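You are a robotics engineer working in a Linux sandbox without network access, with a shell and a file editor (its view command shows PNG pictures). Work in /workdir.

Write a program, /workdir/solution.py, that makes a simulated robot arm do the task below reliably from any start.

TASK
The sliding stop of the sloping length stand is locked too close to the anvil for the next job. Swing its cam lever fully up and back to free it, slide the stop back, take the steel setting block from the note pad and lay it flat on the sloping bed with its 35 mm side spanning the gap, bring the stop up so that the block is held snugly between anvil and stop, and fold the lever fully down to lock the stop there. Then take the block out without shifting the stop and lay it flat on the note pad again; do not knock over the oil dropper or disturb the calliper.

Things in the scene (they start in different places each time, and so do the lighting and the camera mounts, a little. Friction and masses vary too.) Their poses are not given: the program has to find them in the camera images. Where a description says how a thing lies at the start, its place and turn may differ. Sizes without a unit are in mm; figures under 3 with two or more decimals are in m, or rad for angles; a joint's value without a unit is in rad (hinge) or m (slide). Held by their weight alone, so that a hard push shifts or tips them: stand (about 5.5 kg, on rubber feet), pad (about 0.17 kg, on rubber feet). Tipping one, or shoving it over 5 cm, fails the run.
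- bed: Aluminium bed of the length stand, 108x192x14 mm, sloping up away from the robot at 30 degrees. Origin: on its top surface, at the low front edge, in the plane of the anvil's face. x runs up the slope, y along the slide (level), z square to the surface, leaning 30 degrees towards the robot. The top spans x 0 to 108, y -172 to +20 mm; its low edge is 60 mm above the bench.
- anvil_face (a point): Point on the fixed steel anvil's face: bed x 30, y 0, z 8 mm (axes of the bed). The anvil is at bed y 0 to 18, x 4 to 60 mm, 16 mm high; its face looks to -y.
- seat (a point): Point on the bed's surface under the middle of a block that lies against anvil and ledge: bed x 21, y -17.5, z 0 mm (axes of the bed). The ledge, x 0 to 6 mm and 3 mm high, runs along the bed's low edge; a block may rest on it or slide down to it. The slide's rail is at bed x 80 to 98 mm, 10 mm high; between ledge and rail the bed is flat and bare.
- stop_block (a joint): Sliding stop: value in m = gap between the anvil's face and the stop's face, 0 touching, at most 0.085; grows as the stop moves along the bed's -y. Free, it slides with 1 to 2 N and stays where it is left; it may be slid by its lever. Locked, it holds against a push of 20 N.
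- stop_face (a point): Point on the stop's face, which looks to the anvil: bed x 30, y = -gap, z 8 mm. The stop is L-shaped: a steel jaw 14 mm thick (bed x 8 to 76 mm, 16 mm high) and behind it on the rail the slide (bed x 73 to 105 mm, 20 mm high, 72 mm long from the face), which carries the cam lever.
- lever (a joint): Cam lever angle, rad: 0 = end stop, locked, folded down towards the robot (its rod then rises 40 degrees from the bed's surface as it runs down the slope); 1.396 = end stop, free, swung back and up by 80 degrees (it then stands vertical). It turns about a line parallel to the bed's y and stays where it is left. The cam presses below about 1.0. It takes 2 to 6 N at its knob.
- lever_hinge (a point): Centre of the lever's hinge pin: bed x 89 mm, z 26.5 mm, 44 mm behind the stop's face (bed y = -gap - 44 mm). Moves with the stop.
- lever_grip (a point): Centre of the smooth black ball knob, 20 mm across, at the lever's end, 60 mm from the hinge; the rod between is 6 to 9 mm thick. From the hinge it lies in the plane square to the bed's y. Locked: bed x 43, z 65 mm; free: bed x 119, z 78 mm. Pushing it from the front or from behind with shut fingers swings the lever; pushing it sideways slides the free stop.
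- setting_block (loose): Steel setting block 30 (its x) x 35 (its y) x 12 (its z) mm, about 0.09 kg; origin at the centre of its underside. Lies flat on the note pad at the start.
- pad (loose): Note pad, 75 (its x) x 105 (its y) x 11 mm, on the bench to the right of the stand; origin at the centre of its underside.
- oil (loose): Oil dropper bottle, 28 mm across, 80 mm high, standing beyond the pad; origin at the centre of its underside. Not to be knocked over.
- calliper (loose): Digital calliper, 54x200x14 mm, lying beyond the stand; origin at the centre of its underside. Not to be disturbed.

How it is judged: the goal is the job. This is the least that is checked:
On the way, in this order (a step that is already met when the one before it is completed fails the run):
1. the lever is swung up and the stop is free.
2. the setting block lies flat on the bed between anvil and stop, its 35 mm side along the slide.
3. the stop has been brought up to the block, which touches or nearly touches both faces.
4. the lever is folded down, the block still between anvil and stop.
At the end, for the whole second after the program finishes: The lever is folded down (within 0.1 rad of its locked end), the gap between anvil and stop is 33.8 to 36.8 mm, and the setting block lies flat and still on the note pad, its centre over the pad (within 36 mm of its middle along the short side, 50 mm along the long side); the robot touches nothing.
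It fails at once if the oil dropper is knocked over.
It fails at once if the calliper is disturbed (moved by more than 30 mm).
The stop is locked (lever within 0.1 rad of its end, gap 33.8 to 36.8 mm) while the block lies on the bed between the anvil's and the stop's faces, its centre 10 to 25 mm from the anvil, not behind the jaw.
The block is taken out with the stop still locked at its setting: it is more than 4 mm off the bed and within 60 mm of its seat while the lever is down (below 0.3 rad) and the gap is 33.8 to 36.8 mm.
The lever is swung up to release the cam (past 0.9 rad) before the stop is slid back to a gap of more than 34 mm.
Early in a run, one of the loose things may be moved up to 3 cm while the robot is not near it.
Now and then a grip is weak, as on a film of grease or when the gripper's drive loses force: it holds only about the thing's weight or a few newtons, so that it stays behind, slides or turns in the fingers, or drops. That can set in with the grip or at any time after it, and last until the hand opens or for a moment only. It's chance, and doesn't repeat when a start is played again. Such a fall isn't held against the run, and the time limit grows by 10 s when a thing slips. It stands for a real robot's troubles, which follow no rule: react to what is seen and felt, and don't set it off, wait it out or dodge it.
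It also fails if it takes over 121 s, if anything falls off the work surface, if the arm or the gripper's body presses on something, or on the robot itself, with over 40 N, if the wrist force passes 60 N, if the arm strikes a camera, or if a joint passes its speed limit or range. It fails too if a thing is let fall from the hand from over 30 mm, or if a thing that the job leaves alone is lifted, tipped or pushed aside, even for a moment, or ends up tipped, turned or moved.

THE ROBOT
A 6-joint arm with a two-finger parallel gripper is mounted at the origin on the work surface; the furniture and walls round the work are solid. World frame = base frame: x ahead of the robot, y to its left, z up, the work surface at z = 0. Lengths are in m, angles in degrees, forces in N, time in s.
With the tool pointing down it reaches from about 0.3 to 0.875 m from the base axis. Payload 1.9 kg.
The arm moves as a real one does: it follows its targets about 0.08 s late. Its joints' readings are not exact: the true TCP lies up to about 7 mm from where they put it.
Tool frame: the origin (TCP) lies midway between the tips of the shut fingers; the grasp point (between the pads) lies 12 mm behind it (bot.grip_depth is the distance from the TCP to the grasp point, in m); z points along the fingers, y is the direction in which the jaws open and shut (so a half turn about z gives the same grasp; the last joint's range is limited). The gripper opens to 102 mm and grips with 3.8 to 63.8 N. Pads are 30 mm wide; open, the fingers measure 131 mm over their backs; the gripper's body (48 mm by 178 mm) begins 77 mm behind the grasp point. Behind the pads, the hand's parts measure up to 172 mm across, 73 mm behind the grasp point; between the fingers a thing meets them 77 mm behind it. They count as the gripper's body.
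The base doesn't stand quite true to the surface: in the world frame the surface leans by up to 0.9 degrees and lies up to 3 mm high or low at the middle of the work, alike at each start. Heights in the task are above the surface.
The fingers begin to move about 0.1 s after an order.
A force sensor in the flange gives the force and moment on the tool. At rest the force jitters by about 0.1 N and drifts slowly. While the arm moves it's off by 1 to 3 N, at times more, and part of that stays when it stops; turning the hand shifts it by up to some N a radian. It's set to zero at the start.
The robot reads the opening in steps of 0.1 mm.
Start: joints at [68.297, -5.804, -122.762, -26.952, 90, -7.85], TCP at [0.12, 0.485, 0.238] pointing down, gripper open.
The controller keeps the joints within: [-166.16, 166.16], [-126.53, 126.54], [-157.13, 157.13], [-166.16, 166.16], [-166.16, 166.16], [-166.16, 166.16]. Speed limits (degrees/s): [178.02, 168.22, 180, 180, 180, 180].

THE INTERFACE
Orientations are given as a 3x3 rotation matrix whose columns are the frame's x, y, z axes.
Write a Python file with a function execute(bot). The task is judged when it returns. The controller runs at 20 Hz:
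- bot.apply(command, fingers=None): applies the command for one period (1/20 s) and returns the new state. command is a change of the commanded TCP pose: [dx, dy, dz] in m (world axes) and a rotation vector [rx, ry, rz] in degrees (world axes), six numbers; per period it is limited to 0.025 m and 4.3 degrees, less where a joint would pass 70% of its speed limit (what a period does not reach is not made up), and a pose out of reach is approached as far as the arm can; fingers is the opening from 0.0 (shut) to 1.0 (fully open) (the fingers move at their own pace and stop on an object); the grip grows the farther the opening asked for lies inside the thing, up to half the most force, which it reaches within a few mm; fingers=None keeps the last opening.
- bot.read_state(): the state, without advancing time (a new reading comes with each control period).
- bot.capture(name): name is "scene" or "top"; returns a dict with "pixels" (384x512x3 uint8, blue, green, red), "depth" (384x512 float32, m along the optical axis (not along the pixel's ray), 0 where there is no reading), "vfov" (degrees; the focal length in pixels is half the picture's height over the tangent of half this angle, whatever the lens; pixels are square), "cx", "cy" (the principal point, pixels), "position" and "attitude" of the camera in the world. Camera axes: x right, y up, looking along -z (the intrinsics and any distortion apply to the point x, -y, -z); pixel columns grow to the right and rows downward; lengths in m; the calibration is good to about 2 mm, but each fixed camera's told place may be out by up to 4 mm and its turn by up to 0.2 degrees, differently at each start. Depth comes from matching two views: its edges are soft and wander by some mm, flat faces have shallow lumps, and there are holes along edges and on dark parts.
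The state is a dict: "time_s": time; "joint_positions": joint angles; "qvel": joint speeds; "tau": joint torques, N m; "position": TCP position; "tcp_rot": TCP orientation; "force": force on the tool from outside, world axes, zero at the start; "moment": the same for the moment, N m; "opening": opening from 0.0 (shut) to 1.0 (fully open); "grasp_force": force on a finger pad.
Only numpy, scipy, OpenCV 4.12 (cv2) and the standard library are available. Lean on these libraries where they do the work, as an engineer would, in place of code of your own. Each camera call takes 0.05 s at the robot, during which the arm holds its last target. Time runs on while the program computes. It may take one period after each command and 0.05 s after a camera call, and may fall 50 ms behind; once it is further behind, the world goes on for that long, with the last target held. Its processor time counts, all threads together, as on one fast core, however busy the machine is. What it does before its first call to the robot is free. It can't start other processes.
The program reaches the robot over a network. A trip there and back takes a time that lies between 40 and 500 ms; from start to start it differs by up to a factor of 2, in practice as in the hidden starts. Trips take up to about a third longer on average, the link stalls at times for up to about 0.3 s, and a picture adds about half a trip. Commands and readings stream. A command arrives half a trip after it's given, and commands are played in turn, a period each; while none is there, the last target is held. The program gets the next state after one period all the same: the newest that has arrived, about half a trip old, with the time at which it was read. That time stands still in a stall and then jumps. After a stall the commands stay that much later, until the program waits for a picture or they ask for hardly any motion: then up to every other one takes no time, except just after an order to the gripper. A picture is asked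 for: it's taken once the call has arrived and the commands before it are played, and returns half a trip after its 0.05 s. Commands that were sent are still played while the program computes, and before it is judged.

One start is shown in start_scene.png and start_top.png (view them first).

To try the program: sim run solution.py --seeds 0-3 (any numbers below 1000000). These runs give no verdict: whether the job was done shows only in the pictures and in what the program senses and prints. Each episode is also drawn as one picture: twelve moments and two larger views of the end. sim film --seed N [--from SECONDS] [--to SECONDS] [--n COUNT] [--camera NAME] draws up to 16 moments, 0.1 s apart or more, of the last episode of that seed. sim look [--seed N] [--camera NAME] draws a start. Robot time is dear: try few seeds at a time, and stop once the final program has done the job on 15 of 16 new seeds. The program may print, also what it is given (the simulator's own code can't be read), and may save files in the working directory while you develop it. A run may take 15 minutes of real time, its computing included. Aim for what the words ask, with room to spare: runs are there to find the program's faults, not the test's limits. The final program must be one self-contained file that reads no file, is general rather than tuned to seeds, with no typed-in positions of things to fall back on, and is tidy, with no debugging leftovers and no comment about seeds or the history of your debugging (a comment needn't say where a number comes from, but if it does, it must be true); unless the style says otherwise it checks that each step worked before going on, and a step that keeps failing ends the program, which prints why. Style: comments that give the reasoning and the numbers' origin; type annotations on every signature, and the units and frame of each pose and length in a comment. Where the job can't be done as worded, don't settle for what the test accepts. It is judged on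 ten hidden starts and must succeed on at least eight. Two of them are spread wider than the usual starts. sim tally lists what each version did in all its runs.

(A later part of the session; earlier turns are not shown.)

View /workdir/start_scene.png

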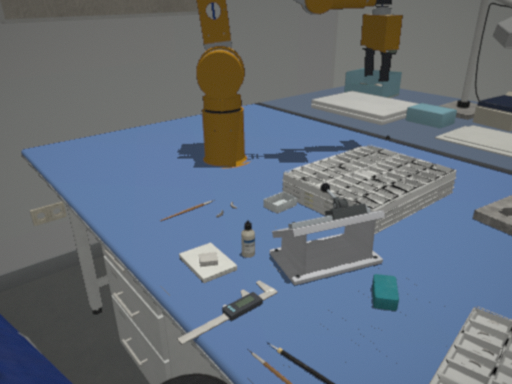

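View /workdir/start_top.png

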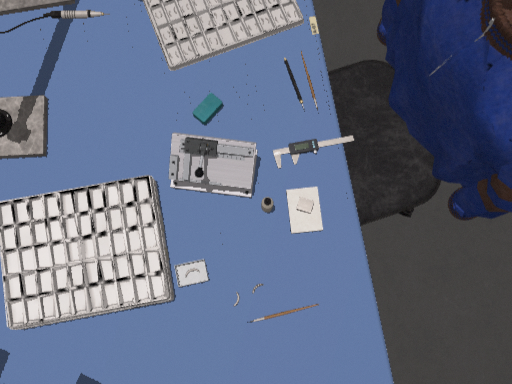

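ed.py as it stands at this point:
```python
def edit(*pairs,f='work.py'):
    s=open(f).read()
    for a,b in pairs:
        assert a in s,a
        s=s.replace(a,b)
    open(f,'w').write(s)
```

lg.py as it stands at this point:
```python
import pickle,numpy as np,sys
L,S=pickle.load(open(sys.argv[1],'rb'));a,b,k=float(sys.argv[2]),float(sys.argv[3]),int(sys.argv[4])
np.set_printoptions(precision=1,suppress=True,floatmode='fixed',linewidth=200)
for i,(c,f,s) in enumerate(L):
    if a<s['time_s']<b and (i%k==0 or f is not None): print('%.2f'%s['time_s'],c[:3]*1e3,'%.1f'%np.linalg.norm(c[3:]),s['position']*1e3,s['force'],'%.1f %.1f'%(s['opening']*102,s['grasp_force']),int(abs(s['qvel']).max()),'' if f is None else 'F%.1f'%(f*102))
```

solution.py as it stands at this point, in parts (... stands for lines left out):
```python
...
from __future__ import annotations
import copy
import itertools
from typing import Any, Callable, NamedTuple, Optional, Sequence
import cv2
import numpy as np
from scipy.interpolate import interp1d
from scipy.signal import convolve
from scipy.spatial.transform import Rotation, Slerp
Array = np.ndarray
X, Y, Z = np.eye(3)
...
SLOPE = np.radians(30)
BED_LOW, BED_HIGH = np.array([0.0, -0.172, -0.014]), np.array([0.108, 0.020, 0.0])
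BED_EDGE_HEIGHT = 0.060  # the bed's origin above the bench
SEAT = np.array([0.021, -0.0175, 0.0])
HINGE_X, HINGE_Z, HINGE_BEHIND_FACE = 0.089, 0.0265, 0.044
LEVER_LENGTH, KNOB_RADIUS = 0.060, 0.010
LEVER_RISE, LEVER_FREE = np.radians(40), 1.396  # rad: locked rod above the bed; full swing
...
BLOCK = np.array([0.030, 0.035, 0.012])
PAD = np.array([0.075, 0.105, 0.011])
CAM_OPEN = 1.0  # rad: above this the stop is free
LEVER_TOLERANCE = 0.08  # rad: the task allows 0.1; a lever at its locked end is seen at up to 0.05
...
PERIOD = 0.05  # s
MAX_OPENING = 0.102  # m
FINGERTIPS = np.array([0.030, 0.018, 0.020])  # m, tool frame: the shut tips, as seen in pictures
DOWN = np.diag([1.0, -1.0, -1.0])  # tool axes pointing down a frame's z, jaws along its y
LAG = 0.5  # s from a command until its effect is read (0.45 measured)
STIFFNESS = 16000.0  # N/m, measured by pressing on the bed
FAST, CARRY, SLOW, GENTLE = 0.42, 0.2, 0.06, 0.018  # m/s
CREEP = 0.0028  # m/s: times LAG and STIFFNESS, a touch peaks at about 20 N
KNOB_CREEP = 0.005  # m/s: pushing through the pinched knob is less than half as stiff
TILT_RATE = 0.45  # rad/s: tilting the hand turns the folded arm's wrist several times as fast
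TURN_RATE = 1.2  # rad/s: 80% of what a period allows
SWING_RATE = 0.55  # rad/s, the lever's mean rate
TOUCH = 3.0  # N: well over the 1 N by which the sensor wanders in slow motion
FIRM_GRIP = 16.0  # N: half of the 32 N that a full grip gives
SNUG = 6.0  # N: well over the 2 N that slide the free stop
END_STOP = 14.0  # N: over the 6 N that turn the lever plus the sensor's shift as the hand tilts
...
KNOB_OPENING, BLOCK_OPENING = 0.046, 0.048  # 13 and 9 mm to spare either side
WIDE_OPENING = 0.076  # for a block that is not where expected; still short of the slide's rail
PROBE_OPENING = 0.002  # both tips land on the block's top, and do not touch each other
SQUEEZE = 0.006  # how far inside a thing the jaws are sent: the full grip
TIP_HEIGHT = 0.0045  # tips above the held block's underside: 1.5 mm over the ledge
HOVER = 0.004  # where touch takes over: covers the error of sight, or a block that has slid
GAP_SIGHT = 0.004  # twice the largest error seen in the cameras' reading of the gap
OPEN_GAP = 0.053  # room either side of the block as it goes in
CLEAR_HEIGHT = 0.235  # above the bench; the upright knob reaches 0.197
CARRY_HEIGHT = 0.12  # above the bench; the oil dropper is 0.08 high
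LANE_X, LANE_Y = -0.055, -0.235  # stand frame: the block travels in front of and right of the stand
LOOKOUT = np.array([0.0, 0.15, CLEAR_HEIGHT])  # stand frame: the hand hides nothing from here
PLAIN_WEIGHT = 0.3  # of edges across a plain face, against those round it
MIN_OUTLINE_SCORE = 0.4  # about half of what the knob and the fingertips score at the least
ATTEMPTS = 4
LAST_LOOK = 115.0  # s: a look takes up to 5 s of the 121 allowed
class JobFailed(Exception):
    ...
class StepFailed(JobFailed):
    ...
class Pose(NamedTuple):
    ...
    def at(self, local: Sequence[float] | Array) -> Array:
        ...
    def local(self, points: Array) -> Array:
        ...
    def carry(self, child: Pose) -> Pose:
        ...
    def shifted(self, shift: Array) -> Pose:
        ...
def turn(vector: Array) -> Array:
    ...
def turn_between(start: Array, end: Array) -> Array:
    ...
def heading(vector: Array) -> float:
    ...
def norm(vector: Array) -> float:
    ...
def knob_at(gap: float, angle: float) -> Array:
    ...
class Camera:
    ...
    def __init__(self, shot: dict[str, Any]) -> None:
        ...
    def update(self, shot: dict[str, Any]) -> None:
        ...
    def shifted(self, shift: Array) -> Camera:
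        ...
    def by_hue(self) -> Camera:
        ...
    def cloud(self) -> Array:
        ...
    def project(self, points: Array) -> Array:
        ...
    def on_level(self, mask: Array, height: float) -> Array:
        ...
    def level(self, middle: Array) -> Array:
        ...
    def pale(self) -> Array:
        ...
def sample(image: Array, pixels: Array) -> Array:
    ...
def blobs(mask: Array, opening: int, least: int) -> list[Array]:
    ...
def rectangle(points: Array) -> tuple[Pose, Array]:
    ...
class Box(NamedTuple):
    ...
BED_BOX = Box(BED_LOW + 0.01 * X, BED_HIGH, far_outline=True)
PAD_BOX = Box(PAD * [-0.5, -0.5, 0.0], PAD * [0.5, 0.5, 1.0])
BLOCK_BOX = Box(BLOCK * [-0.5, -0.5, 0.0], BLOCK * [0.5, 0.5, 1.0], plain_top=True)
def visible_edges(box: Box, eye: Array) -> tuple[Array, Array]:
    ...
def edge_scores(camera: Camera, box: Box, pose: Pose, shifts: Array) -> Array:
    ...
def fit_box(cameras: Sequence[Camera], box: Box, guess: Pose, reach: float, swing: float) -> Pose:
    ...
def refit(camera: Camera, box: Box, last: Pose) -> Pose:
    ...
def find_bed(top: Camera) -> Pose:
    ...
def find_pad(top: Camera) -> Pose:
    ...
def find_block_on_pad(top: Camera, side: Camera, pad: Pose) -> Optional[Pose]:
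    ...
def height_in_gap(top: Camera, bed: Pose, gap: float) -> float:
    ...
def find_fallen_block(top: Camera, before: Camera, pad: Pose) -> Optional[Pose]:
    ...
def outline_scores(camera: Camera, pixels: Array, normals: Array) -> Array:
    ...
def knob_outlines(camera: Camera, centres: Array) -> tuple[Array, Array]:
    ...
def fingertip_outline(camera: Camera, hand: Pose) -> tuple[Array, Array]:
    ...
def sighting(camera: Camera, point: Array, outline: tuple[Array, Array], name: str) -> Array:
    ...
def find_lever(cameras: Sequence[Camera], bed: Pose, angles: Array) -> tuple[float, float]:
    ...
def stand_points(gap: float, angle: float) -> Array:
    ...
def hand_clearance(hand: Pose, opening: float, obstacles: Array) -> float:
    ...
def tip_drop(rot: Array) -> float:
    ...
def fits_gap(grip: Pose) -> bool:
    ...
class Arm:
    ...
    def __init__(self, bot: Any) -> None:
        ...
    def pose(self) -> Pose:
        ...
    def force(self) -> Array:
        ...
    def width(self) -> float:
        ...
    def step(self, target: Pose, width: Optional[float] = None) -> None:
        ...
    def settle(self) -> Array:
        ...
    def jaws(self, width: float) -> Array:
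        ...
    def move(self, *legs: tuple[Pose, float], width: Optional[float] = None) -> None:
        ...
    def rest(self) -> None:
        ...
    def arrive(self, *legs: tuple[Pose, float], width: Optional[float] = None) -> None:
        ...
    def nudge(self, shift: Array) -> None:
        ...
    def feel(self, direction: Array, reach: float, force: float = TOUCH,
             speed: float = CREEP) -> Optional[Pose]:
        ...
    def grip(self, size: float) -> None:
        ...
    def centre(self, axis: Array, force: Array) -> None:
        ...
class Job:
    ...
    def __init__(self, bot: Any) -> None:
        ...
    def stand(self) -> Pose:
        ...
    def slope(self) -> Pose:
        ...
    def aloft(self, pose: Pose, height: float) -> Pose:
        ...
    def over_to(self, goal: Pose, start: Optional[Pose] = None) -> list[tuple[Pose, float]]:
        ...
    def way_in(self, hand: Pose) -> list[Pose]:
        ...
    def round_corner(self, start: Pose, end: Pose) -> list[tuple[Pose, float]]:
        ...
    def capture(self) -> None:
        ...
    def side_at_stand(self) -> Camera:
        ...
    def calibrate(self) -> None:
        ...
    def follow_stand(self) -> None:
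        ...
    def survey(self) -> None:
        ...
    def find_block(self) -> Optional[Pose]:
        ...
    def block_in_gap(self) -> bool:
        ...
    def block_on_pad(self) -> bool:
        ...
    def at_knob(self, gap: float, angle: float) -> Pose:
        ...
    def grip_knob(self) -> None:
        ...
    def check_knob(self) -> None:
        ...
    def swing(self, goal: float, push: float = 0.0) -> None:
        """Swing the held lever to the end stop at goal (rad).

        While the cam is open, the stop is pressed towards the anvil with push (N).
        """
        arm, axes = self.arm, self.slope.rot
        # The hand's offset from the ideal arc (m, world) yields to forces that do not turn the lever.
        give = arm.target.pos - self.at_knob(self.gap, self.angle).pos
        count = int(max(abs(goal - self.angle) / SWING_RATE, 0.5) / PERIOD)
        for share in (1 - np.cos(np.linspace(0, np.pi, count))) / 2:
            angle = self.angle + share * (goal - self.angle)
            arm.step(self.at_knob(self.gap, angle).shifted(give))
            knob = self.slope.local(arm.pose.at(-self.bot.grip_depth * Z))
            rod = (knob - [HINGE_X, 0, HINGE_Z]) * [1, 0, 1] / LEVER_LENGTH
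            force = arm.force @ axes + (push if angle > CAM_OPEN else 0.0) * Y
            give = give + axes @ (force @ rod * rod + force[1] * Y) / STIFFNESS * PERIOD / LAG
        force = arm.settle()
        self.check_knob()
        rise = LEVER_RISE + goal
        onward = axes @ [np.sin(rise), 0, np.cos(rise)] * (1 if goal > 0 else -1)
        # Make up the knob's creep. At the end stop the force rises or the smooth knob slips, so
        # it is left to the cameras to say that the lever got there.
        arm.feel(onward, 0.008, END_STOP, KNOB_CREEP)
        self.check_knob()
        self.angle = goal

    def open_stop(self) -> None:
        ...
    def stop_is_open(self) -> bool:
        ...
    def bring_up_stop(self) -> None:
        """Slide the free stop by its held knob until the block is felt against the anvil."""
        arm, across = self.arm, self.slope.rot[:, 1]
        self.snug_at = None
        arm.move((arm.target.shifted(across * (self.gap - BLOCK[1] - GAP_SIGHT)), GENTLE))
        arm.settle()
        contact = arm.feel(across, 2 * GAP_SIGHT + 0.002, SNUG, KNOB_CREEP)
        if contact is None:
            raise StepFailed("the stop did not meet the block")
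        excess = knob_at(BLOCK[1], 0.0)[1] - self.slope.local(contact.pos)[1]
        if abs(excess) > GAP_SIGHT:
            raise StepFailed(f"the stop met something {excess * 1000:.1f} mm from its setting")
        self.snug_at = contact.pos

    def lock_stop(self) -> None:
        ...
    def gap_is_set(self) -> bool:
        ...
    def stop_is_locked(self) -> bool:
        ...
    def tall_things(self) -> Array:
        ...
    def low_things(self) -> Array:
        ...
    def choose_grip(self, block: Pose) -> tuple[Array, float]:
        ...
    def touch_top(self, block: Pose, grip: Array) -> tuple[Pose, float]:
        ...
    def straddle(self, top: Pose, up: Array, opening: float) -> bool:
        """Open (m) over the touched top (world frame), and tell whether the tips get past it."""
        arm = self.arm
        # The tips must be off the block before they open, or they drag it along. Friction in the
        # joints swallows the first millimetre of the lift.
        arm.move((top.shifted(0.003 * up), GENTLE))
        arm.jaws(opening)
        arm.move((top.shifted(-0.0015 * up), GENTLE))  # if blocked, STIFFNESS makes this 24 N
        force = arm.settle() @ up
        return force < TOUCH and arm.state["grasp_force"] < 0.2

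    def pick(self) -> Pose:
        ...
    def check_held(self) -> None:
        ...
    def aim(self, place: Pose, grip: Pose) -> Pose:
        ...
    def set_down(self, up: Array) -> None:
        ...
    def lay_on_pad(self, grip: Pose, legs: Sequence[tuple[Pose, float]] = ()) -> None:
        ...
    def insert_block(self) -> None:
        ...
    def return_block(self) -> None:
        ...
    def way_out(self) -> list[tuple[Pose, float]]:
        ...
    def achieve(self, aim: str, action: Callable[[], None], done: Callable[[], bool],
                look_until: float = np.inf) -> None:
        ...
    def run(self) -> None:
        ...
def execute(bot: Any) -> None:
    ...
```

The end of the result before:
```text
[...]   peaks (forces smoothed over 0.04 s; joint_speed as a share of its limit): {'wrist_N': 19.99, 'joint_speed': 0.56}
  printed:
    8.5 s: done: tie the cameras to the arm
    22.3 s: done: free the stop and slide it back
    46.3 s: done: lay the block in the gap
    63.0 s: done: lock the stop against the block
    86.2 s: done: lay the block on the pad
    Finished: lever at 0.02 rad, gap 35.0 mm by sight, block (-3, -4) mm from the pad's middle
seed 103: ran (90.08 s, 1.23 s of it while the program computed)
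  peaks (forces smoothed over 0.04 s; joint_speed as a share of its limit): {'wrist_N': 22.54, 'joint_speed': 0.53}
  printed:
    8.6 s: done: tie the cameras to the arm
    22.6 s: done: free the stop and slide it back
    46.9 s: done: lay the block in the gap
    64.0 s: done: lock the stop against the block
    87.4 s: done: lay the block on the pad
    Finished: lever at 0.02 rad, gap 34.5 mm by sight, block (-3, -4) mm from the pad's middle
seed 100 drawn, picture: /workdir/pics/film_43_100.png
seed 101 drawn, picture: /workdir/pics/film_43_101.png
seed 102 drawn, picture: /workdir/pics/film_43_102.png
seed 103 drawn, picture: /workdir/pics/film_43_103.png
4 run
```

```bash
cd /workdir; python3 - <<'E'
from ed import edit
edit(("        force = arm.settle()\n        self.check_knob()","        arm.settle()\n        self.check_knob()"),
("The hand's offset from the ideal arc (m, world) yields to forces that do not turn the lever.","The offset from the ideal arc (m, world) yields to forces that do not turn the lever."),f='solution.py')
E
grep -n -i -E "dbg|seed|pickle|open\(" solution.py; sim run solution.py --seeds 104-111 | grep -v -E "s: done|drawn|printed"
```

```text
730:        if self.block_on_pad() and self.stop_is_open():
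814:    def stop_is_open(self) -> bool:
seed 104: ran (105.02 s, 1.24 s of it while the program computed)
  peaks (forces smoothed over 0.04 s; joint_speed as a share of its limit): {'wrist_N': 25.03, 'joint_speed': 0.52}
    79.3 s: not yet: lay the block on the pad: the block slipped from the fingers
    Finished: lever at 0.00 rad, gap 34.5 mm by sight, block (-1, -2) mm from the pad's middle
seed 105: ran (86.89 s, 1.18 s of it while the program computed)
  peaks (forces smoothed over 0.04 s; joint_speed as a share of its limit): {'wrist_N': 19.07, 'joint_speed': 0.44}
    Finished: lever at 0.02 rad, gap 34.5 mm by sight, block (-5, -4) mm from the pad's middle
seed 106: ran (101.84 s, 1.18 s of it while the program computed)
  peaks (forces smoothed over 0.04 s; joint_speed as a share of its limit): {'wrist_N': 31.43, 'joint_speed': 0.46}
    78.1 s: not yet: lay the block on the pad: the block slipped from the fingers
    Finished: lever at 0.00 rad, gap 33.0 mm by sight, block (-1, -2) mm from the pad's middle
seed 107: ran (88.91 s, 1.09 s of it while the program computed)
  peaks (forces smoothed over 0.04 s; joint_speed as a share of its limit): {'wrist_N': 26.18, 'joint_speed': 0.49}
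    Finished: lever at 0.00 rad, gap 35.0 mm by sight, block (-3, -4) mm from the pad's middle
seed 108: ran (106.68 s, 1.12 s of it while the program computed)
  peaks (forces smoothed over 0.04 s; joint_speed as a share of its limit): {'wrist_N': 24.3, 'joint_speed': 0.55}
    Finished: lever at 0.00 rad, gap 34.0 mm by sight, block (-3, -2) mm from the pad's middle
seed 109: ran (107.61 s, 1.29 s of it while the program computed)
  peaks (forces smoothed over 0.04 s; joint_speed as a share of its limit): {'wrist_N': 25.63, 'joint_speed': 0.5}
    81.8 s: not yet: lay the block on the pad: the block slipped from the fingers
    Finished: lever at 0.02 rad, gap 34.5 mm by sight, block (-3, -3) mm from the pad's middle
seed 110: ran (82.46 s, 1.17 s of it while the program computed)
  peaks (forces smoothed over 0.04 s; joint_speed as a share of its limit): {'wrist_N': 29.55, 'joint_speed': 0.5}
    Finished: lever at 0.00 rad, gap 35.0 mm by sight, block (-0, -4) mm from the pad's middle
seed 111: ran (82.25 s, 1.16 s of it while the program computed)
  peaks (forces smoothed over 0.04 s; joint_speed as a share of its limit): {'wrist_N': 21.75, 'joint_speed': 0.59}
    Finished: lever at 0.00 rad, gap 34.5 mm by sight, block (-1, -2) mm from the pad's middle
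8 run
```

```bash
cd /workdir; sim film --seed 104 --from 71.5 --to 78 --n 8; sim film --seed 106 --from 70.5 --to 77 --n 8;  sim film --seed 109 --from 73 --to 82.5 --n 8; sim film --seed 108 --from 26 --to 56 --n 8; python3 - <<'E'
import glob,cv2,numpy as np
I=[cv2.imread(glob.glob(f'/workdir/pics/part_*_{s}.png')[0]) for s in (104,106,109,108)];print(I[0].shape)
im=np.vstack(I);k=min(1,2000/max(im.shape));cv2.imwrite('/workdir/pics/z.png',cv2.resize(im,None,fx=k,fy=k,interpolation=cv2.INTER_AREA))
E
rm data/r*.pkl; cat solution.py devtail.py > dev.py; sim run dev.py --seeds 106
```

View /workdir/pics/z.png

```text
picture: /workdir/pics/part_2_104.png
picture: /workdir/pics/part_3_106.png
picture: /workdir/pics/part_4_109.png
picture: /workdir/pics/part_5_108.png
(900, 1200, 3)
seed 106: ran (87.44 s, 1.12 s of it while the program computed)
  peaks (forces smoothed over 0.04 s; joint_speed as a share of its limit): {'wrist_N': 25.31, 'joint_speed': 0.46}
  printed:
    8.4 s: done: tie the cameras to the arm
    24.0 s: done: free the stop and slide it back
    46.8 s: done: lay the block in the gap
    63.1 s: done: lock the stop against the block
    85.0 s: done: lay the block on the pad
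    Finished: lever at 0.00 rad, gap 33.0 mm by sight, block (-1, -2) mm from the pad's middle
    data/r307168.pkl q3min -142.0 q6 -83.0 98.0
seed 106 drawn, picture: /workdir/pics/film_52_106.png
1 run
```

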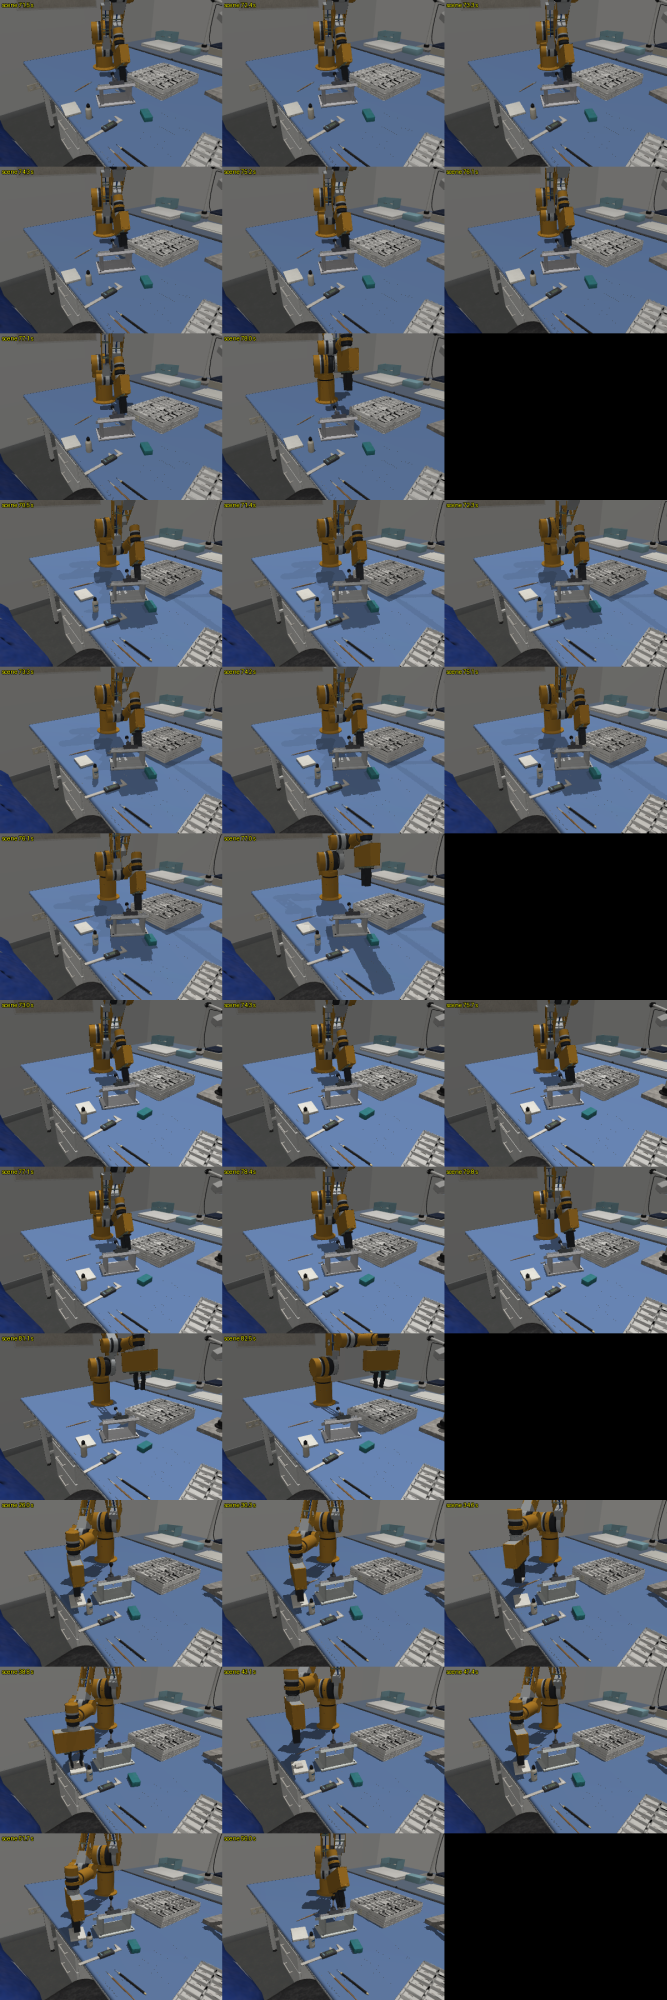

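```bash
cd /workdir; python3 lg.py data/r307168.pkl 73.5 76.5 3; python3 - <<'E'
import pickle,cv2,numpy as np
exec(open('solution.py').read())
L,S=pickle.load(open('data/r307168.pkl','rb'));T=[s[2] for s in S if s[0]=='top']
top=Camera(T[0]);ax=top.pose.rot[:,2];top.level(top.pose.pos-ax*top.pose.pos[2]/ax[2]);I=[]
for c in T[-3:]:
    top.update(c);bed=find_bed(top);print(bed.pos.round(4),find_lever([top],bed,np.array([0,1.396])));u,v=top.project(bed.at([.05,-.04,0])).astype(int)
    I.append(cv2.resize(c['pixels'][v-32:v+32,u-32:u+32],None,fx=8,fy=8,interpolation=cv2.INTER_CUBIC))
cv2.imwrite('pics/z.png',np.hstack(I))
E
sim run solution.py --seeds 112-119 | grep -v -E "s: done|printed"
```

View /workdir/pics/z.png

```text
73.51 [0.0 0.0 0.0] 0.0 [527.6  -5.8  73.5] [-0.4 -4.9  1.4] 47.9 0.0 4 F24.0
73.55 [0.0 0.0 0.0] 0.0 [527.8  -5.9  72.5] [ 0.2 -5.0  0.7] 47.9 0.0 4 
73.72 [0.0 0.0 0.0] 0.0 [528.5  -6.2  69.8] [-0.4 -4.6  1.4] 47.9 0.0 1 
73.87 [0.0 0.0 0.0] 0.0 [528.6  -6.3  69.7] [-0.4 -4.5  1.2] 43.1 0.0 0 
74.03 [0.0 0.0 0.0] 0.0 [528.6  -6.3  69.7] [-0.7 -4.2  0.4] 29.7 31.9 0 
74.15 [-0.1  0.0  1.0] 0.0 [528.6  -6.3  69.8] [-0.6 -4.4  0.3] 29.7 31.9 0 
74.31 [-0.3  0.1  3.0] 0.0 [528.7  -6.3  70.0] [-0.6 -4.7  0.3] 29.7 31.9 0 
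74.47 [-0.3  0.1  2.9] 0.0 [529.0  -6.3  71.0] [-0.4 -5.5 -0.1] 29.7 31.9 4 
74.62 [-0.1  0.0  0.8] 0.0 [527.9  -6.0  76.6] [-0.1 -3.4 -0.8] 29.7 31.9 15 
74.77 [0.0 0.0 0.0] 0.0 [527.8  -6.0  87.4] [ 0.7 -3.7  0.6] 29.7 31.9 11 
74.92 [0.0 0.0 0.0] 0.0 [526.6  -5.8  93.5] [-0.4 -4.1  0.2] 29.7 31.9 7 
75.08 [0.0 0.0 0.0] 0.0 [526.5  -5.5  94.4] [-0.3 -4.7 -0.3] 29.7 31.9 1 
75.22 [0.0 0.0 0.0] 0.0 [526.0  -5.4  93.1] [-0.4 -4.6 -0.1] 29.7 31.9 0 
75.33 [-0.0  0.0  0.0] 0.0 [525.9  -5.4  93.0] [-0.4 -4.7 -0.1] 29.7 31.9 0 
75.51 [-0.0  0.0  0.4] 0.3 [525.9  -5.3  93.0] [-0.4 -4.4 -0.1] 29.7 31.9 0 
75.67 [-0.1  0.0  1.1] 1.0 [525.9  -5.3  92.9] [-0.4 -4.5  0.1] 29.7 31.9 1 
75.80 [-0.2  0.1  1.4] 1.3 [525.3  -5.2  91.6] [ 0.2 -4.5  0.1] 29.7 31.9 14 
75.97 [-0.2  0.1  1.5] 1.3 [524.8  -4.3  93.0] [-0.3 -4.7  0.3] 29.7 31.9 42 
76.13 [-0.4  0.1  1.4] 1.3 [523.8  -4.0  97.5] [ 0.1 -5.9 -0.6] 29.7 31.9 65 
76.27 [-2.1  0.6  0.9] 1.1 [524.0  -3.9 103.4] [ 1.0 -4.8 -1.2] 29.7 31.9 67 
76.42 [-4.2  1.1  0.3] 1.0 [523.4  -3.7 108.4] [ 1.1 -4.3 -0.6] 29.7 31.9 63 
[0.5169 0.011  0.06  ] (np.float64(0.0545), np.float64(1.396))
[0.517 0.011 0.06 ] (np.float64(0.0335), np.float64(0.0))
[0.5166 0.0109 0.06  ] (np.float64(0.0335), np.float64(0.0))
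seed 112: ran (92.22 s, 1.08 s of it while the program computed)
  peaks (forces smoothed over 0.04 s; joint_speed as a share of its limit): {'wrist_N': 20.25, 'joint_speed': 0.5}
    The grip is only 6 N: taking a new hold
    Finished: lever at 0.00 rad, gap 35.0 mm by sight, block (-4, -2) mm from the pad's middle
seed 113: ran (86.73 s, 1.19 s of it while the program computed)
  peaks (forces smoothed over 0.04 s; joint_speed as a share of its limit): {'wrist_N': 20.28, 'joint_speed': 0.45}
    Finished: lever at 0.00 rad, gap 34.0 mm by sight, block (-2, -3) mm from the pad's middle
seed 114: ran (84.72 s, 1.1 s of it while the program computed)
  peaks (forces smoothed over 0.04 s; joint_speed as a share of its limit): {'wrist_N': 21.49, 'joint_speed': 0.47}
    Finished: lever at 0.02 rad, gap 34.0 mm by sight, block (-5, -3) mm from the pad's middle
seed 115: ran (89.51 s, 1.14 s of it while the program computed)
  peaks (forces smoothed over 0.04 s; joint_speed as a share of its limit): {'wrist_N': 23.39, 'joint_speed': 0.54}
    Finished: lever at 0.02 rad, gap 34.5 mm by sight, block (-2, -3) mm from the pad's middle
seed 116: ran (84.63 s, 1.11 s of it while the program computed)
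  peaks (forces smoothed over 0.04 s; joint_speed as a share of its limit): {'wrist_N': 22.86, 'joint_speed': 0.46}
    Finished: lever at 0.00 rad, gap 34.5 mm by sight, block (-5, -1) mm from the pad's middle
seed 117: ran (94.41 s, 1.07 s of it while the program computed)
  peaks (forces smoothed over 0.04 s; joint_speed as a share of its limit): {'wrist_N': 23.26, 'joint_speed': 0.46}
    Finished: lever at 0.02 rad, gap 35.0 mm by sight, block (-2, -4) mm from the pad's middle
seed 118: ran (88.77 s, 1.02 s of it while the program computed)
  peaks (forces smoothed over 0.04 s; joint_speed as a share of its limit): {'wrist_N': 22.64, 'joint_speed': 0.58}
    Finished: lever at 0.02 rad, gap 35.0 mm by sight, block (-3, -2) mm from the pad's middle
seed 119: ran (91.24 s, 1.04 s of it while the program computed)
  peaks (forces smoothed over 0.04 s; joint_speed as a share of its limit): {'wrist_N': 32.14, 'joint_speed': 0.46}
    Finished: lever at 0.00 rad, gap 34.0 mm by sight, block (-2, -3) mm from the pad's middle
seed 112 drawn, picture: /workdir/pics/film_60_112.png
seed 113 drawn, picture: /workdir/pics/film_60_113.png
seed 114 drawn, picture: /workdir/pics/film_60_114.png
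seed 115 drawn, picture: /workdir/pics/film_60_115.png
seed 116 drawn, picture: /workdir/pics/film_60_116.png
seed 117 drawn, picture: /workdir/pics/film_60_117.png
seed 118 drawn, picture: /workdir/pics/film_60_118.png
seed 119 drawn, picture: /workdir/pics/film_60_119.png
8 run
```

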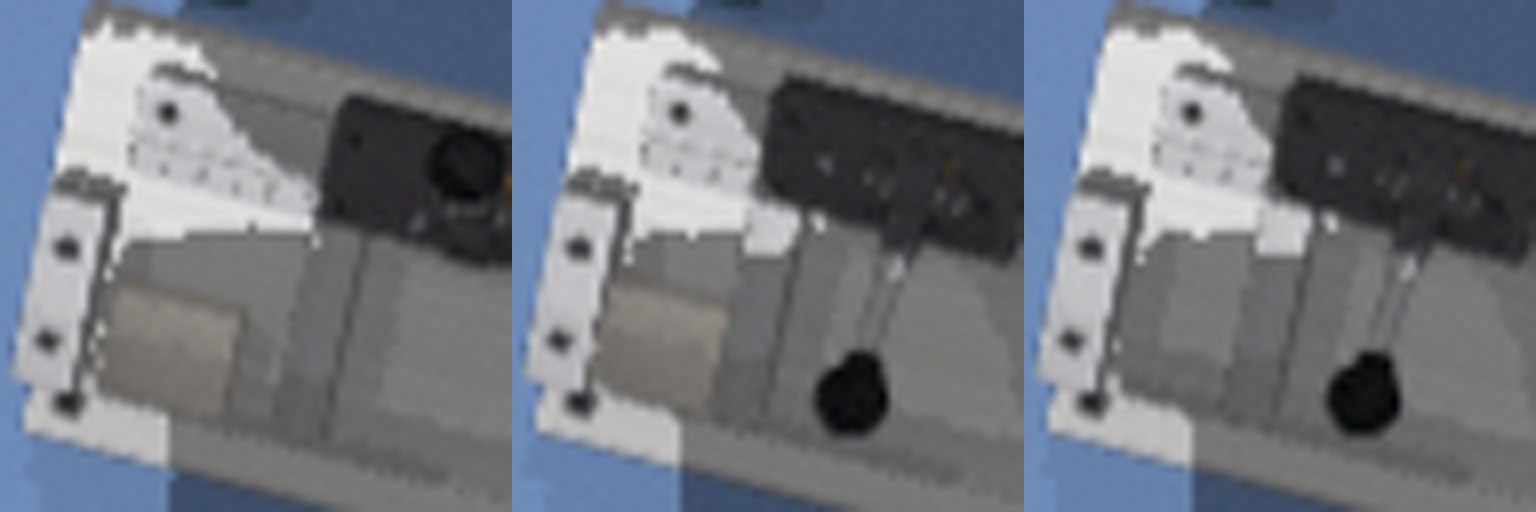

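View /workdir/pics/film_60_117.png

```bash
cd /workdir; sim tally | tail -8; mkdir -p dev; for f in *.py *.txt *.sh; do [ $f != solution.py ] && mv $f dev/; done; rm -rf data __pycache__; ls
```

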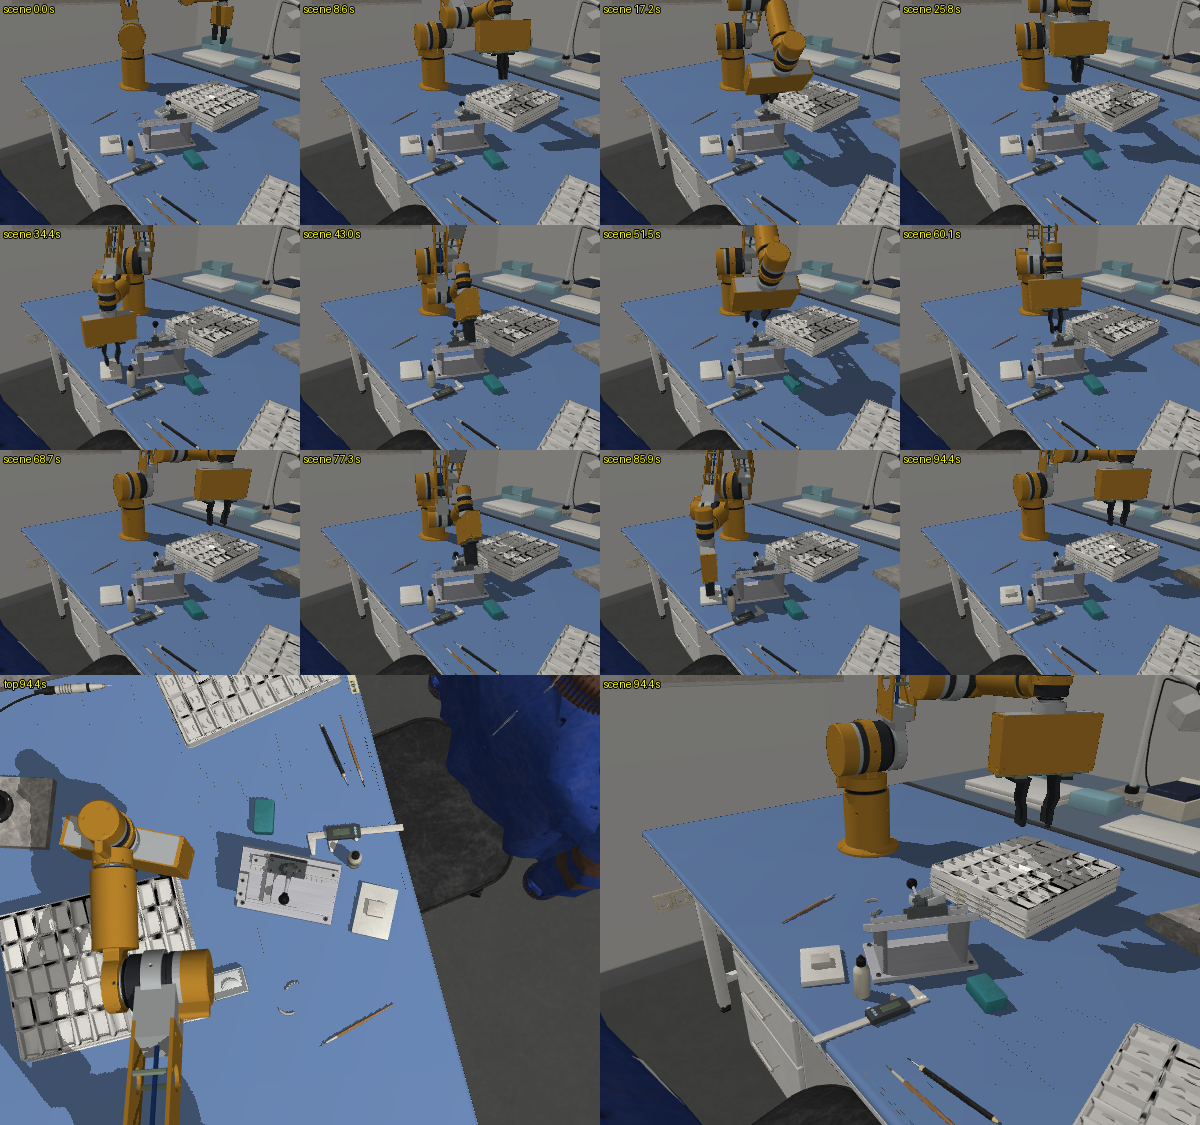

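```text
version 15, dev.py: 1 runs, on seeds 9; peak wrist force 23 N, highest fall 96 mm, largest shift of a thing to be left alone 0 mm
version 16, dev.py: 1 runs, on seeds 10; peak wrist force 24 N, highest fall 0 mm, largest shift of a thing to be left alone 0 mm
version 17, dev.py: 1 runs, on seeds 8; peak wrist force 31 N, highest fall 16 mm, largest shift of a thing to be left alone 0 mm
version 18, dev.py: 1 runs, on seeds 11; peak wrist force 23 N, highest fall 55 mm, largest shift of a thing to be left alone 0 mm
version 19, dev.py: 3 runs, on seeds 20,23,25; peak wrist force 25 N, highest fall 0 mm, largest shift of a thing to be left alone 0 mm
version 20, solution.py: 4 runs, on seeds 100-103; peak wrist force 26 N, highest fall 0 mm, largest shift of a thing to be left alone 0 mm
version 21, solution.py as it stands: 16 runs, on seeds 104-119; peak wrist force 32 N, highest fall 0 mm, largest shift of a thing to be left alone 0 mm
version 22, dev.py: 1 runs, on seeds 106; peak wrist force 25 N, highest fall 0 mm, largest shift of a thing to be left alone 0 mm
dev
pics
solution.py
start_scene.png
start_top.png
```

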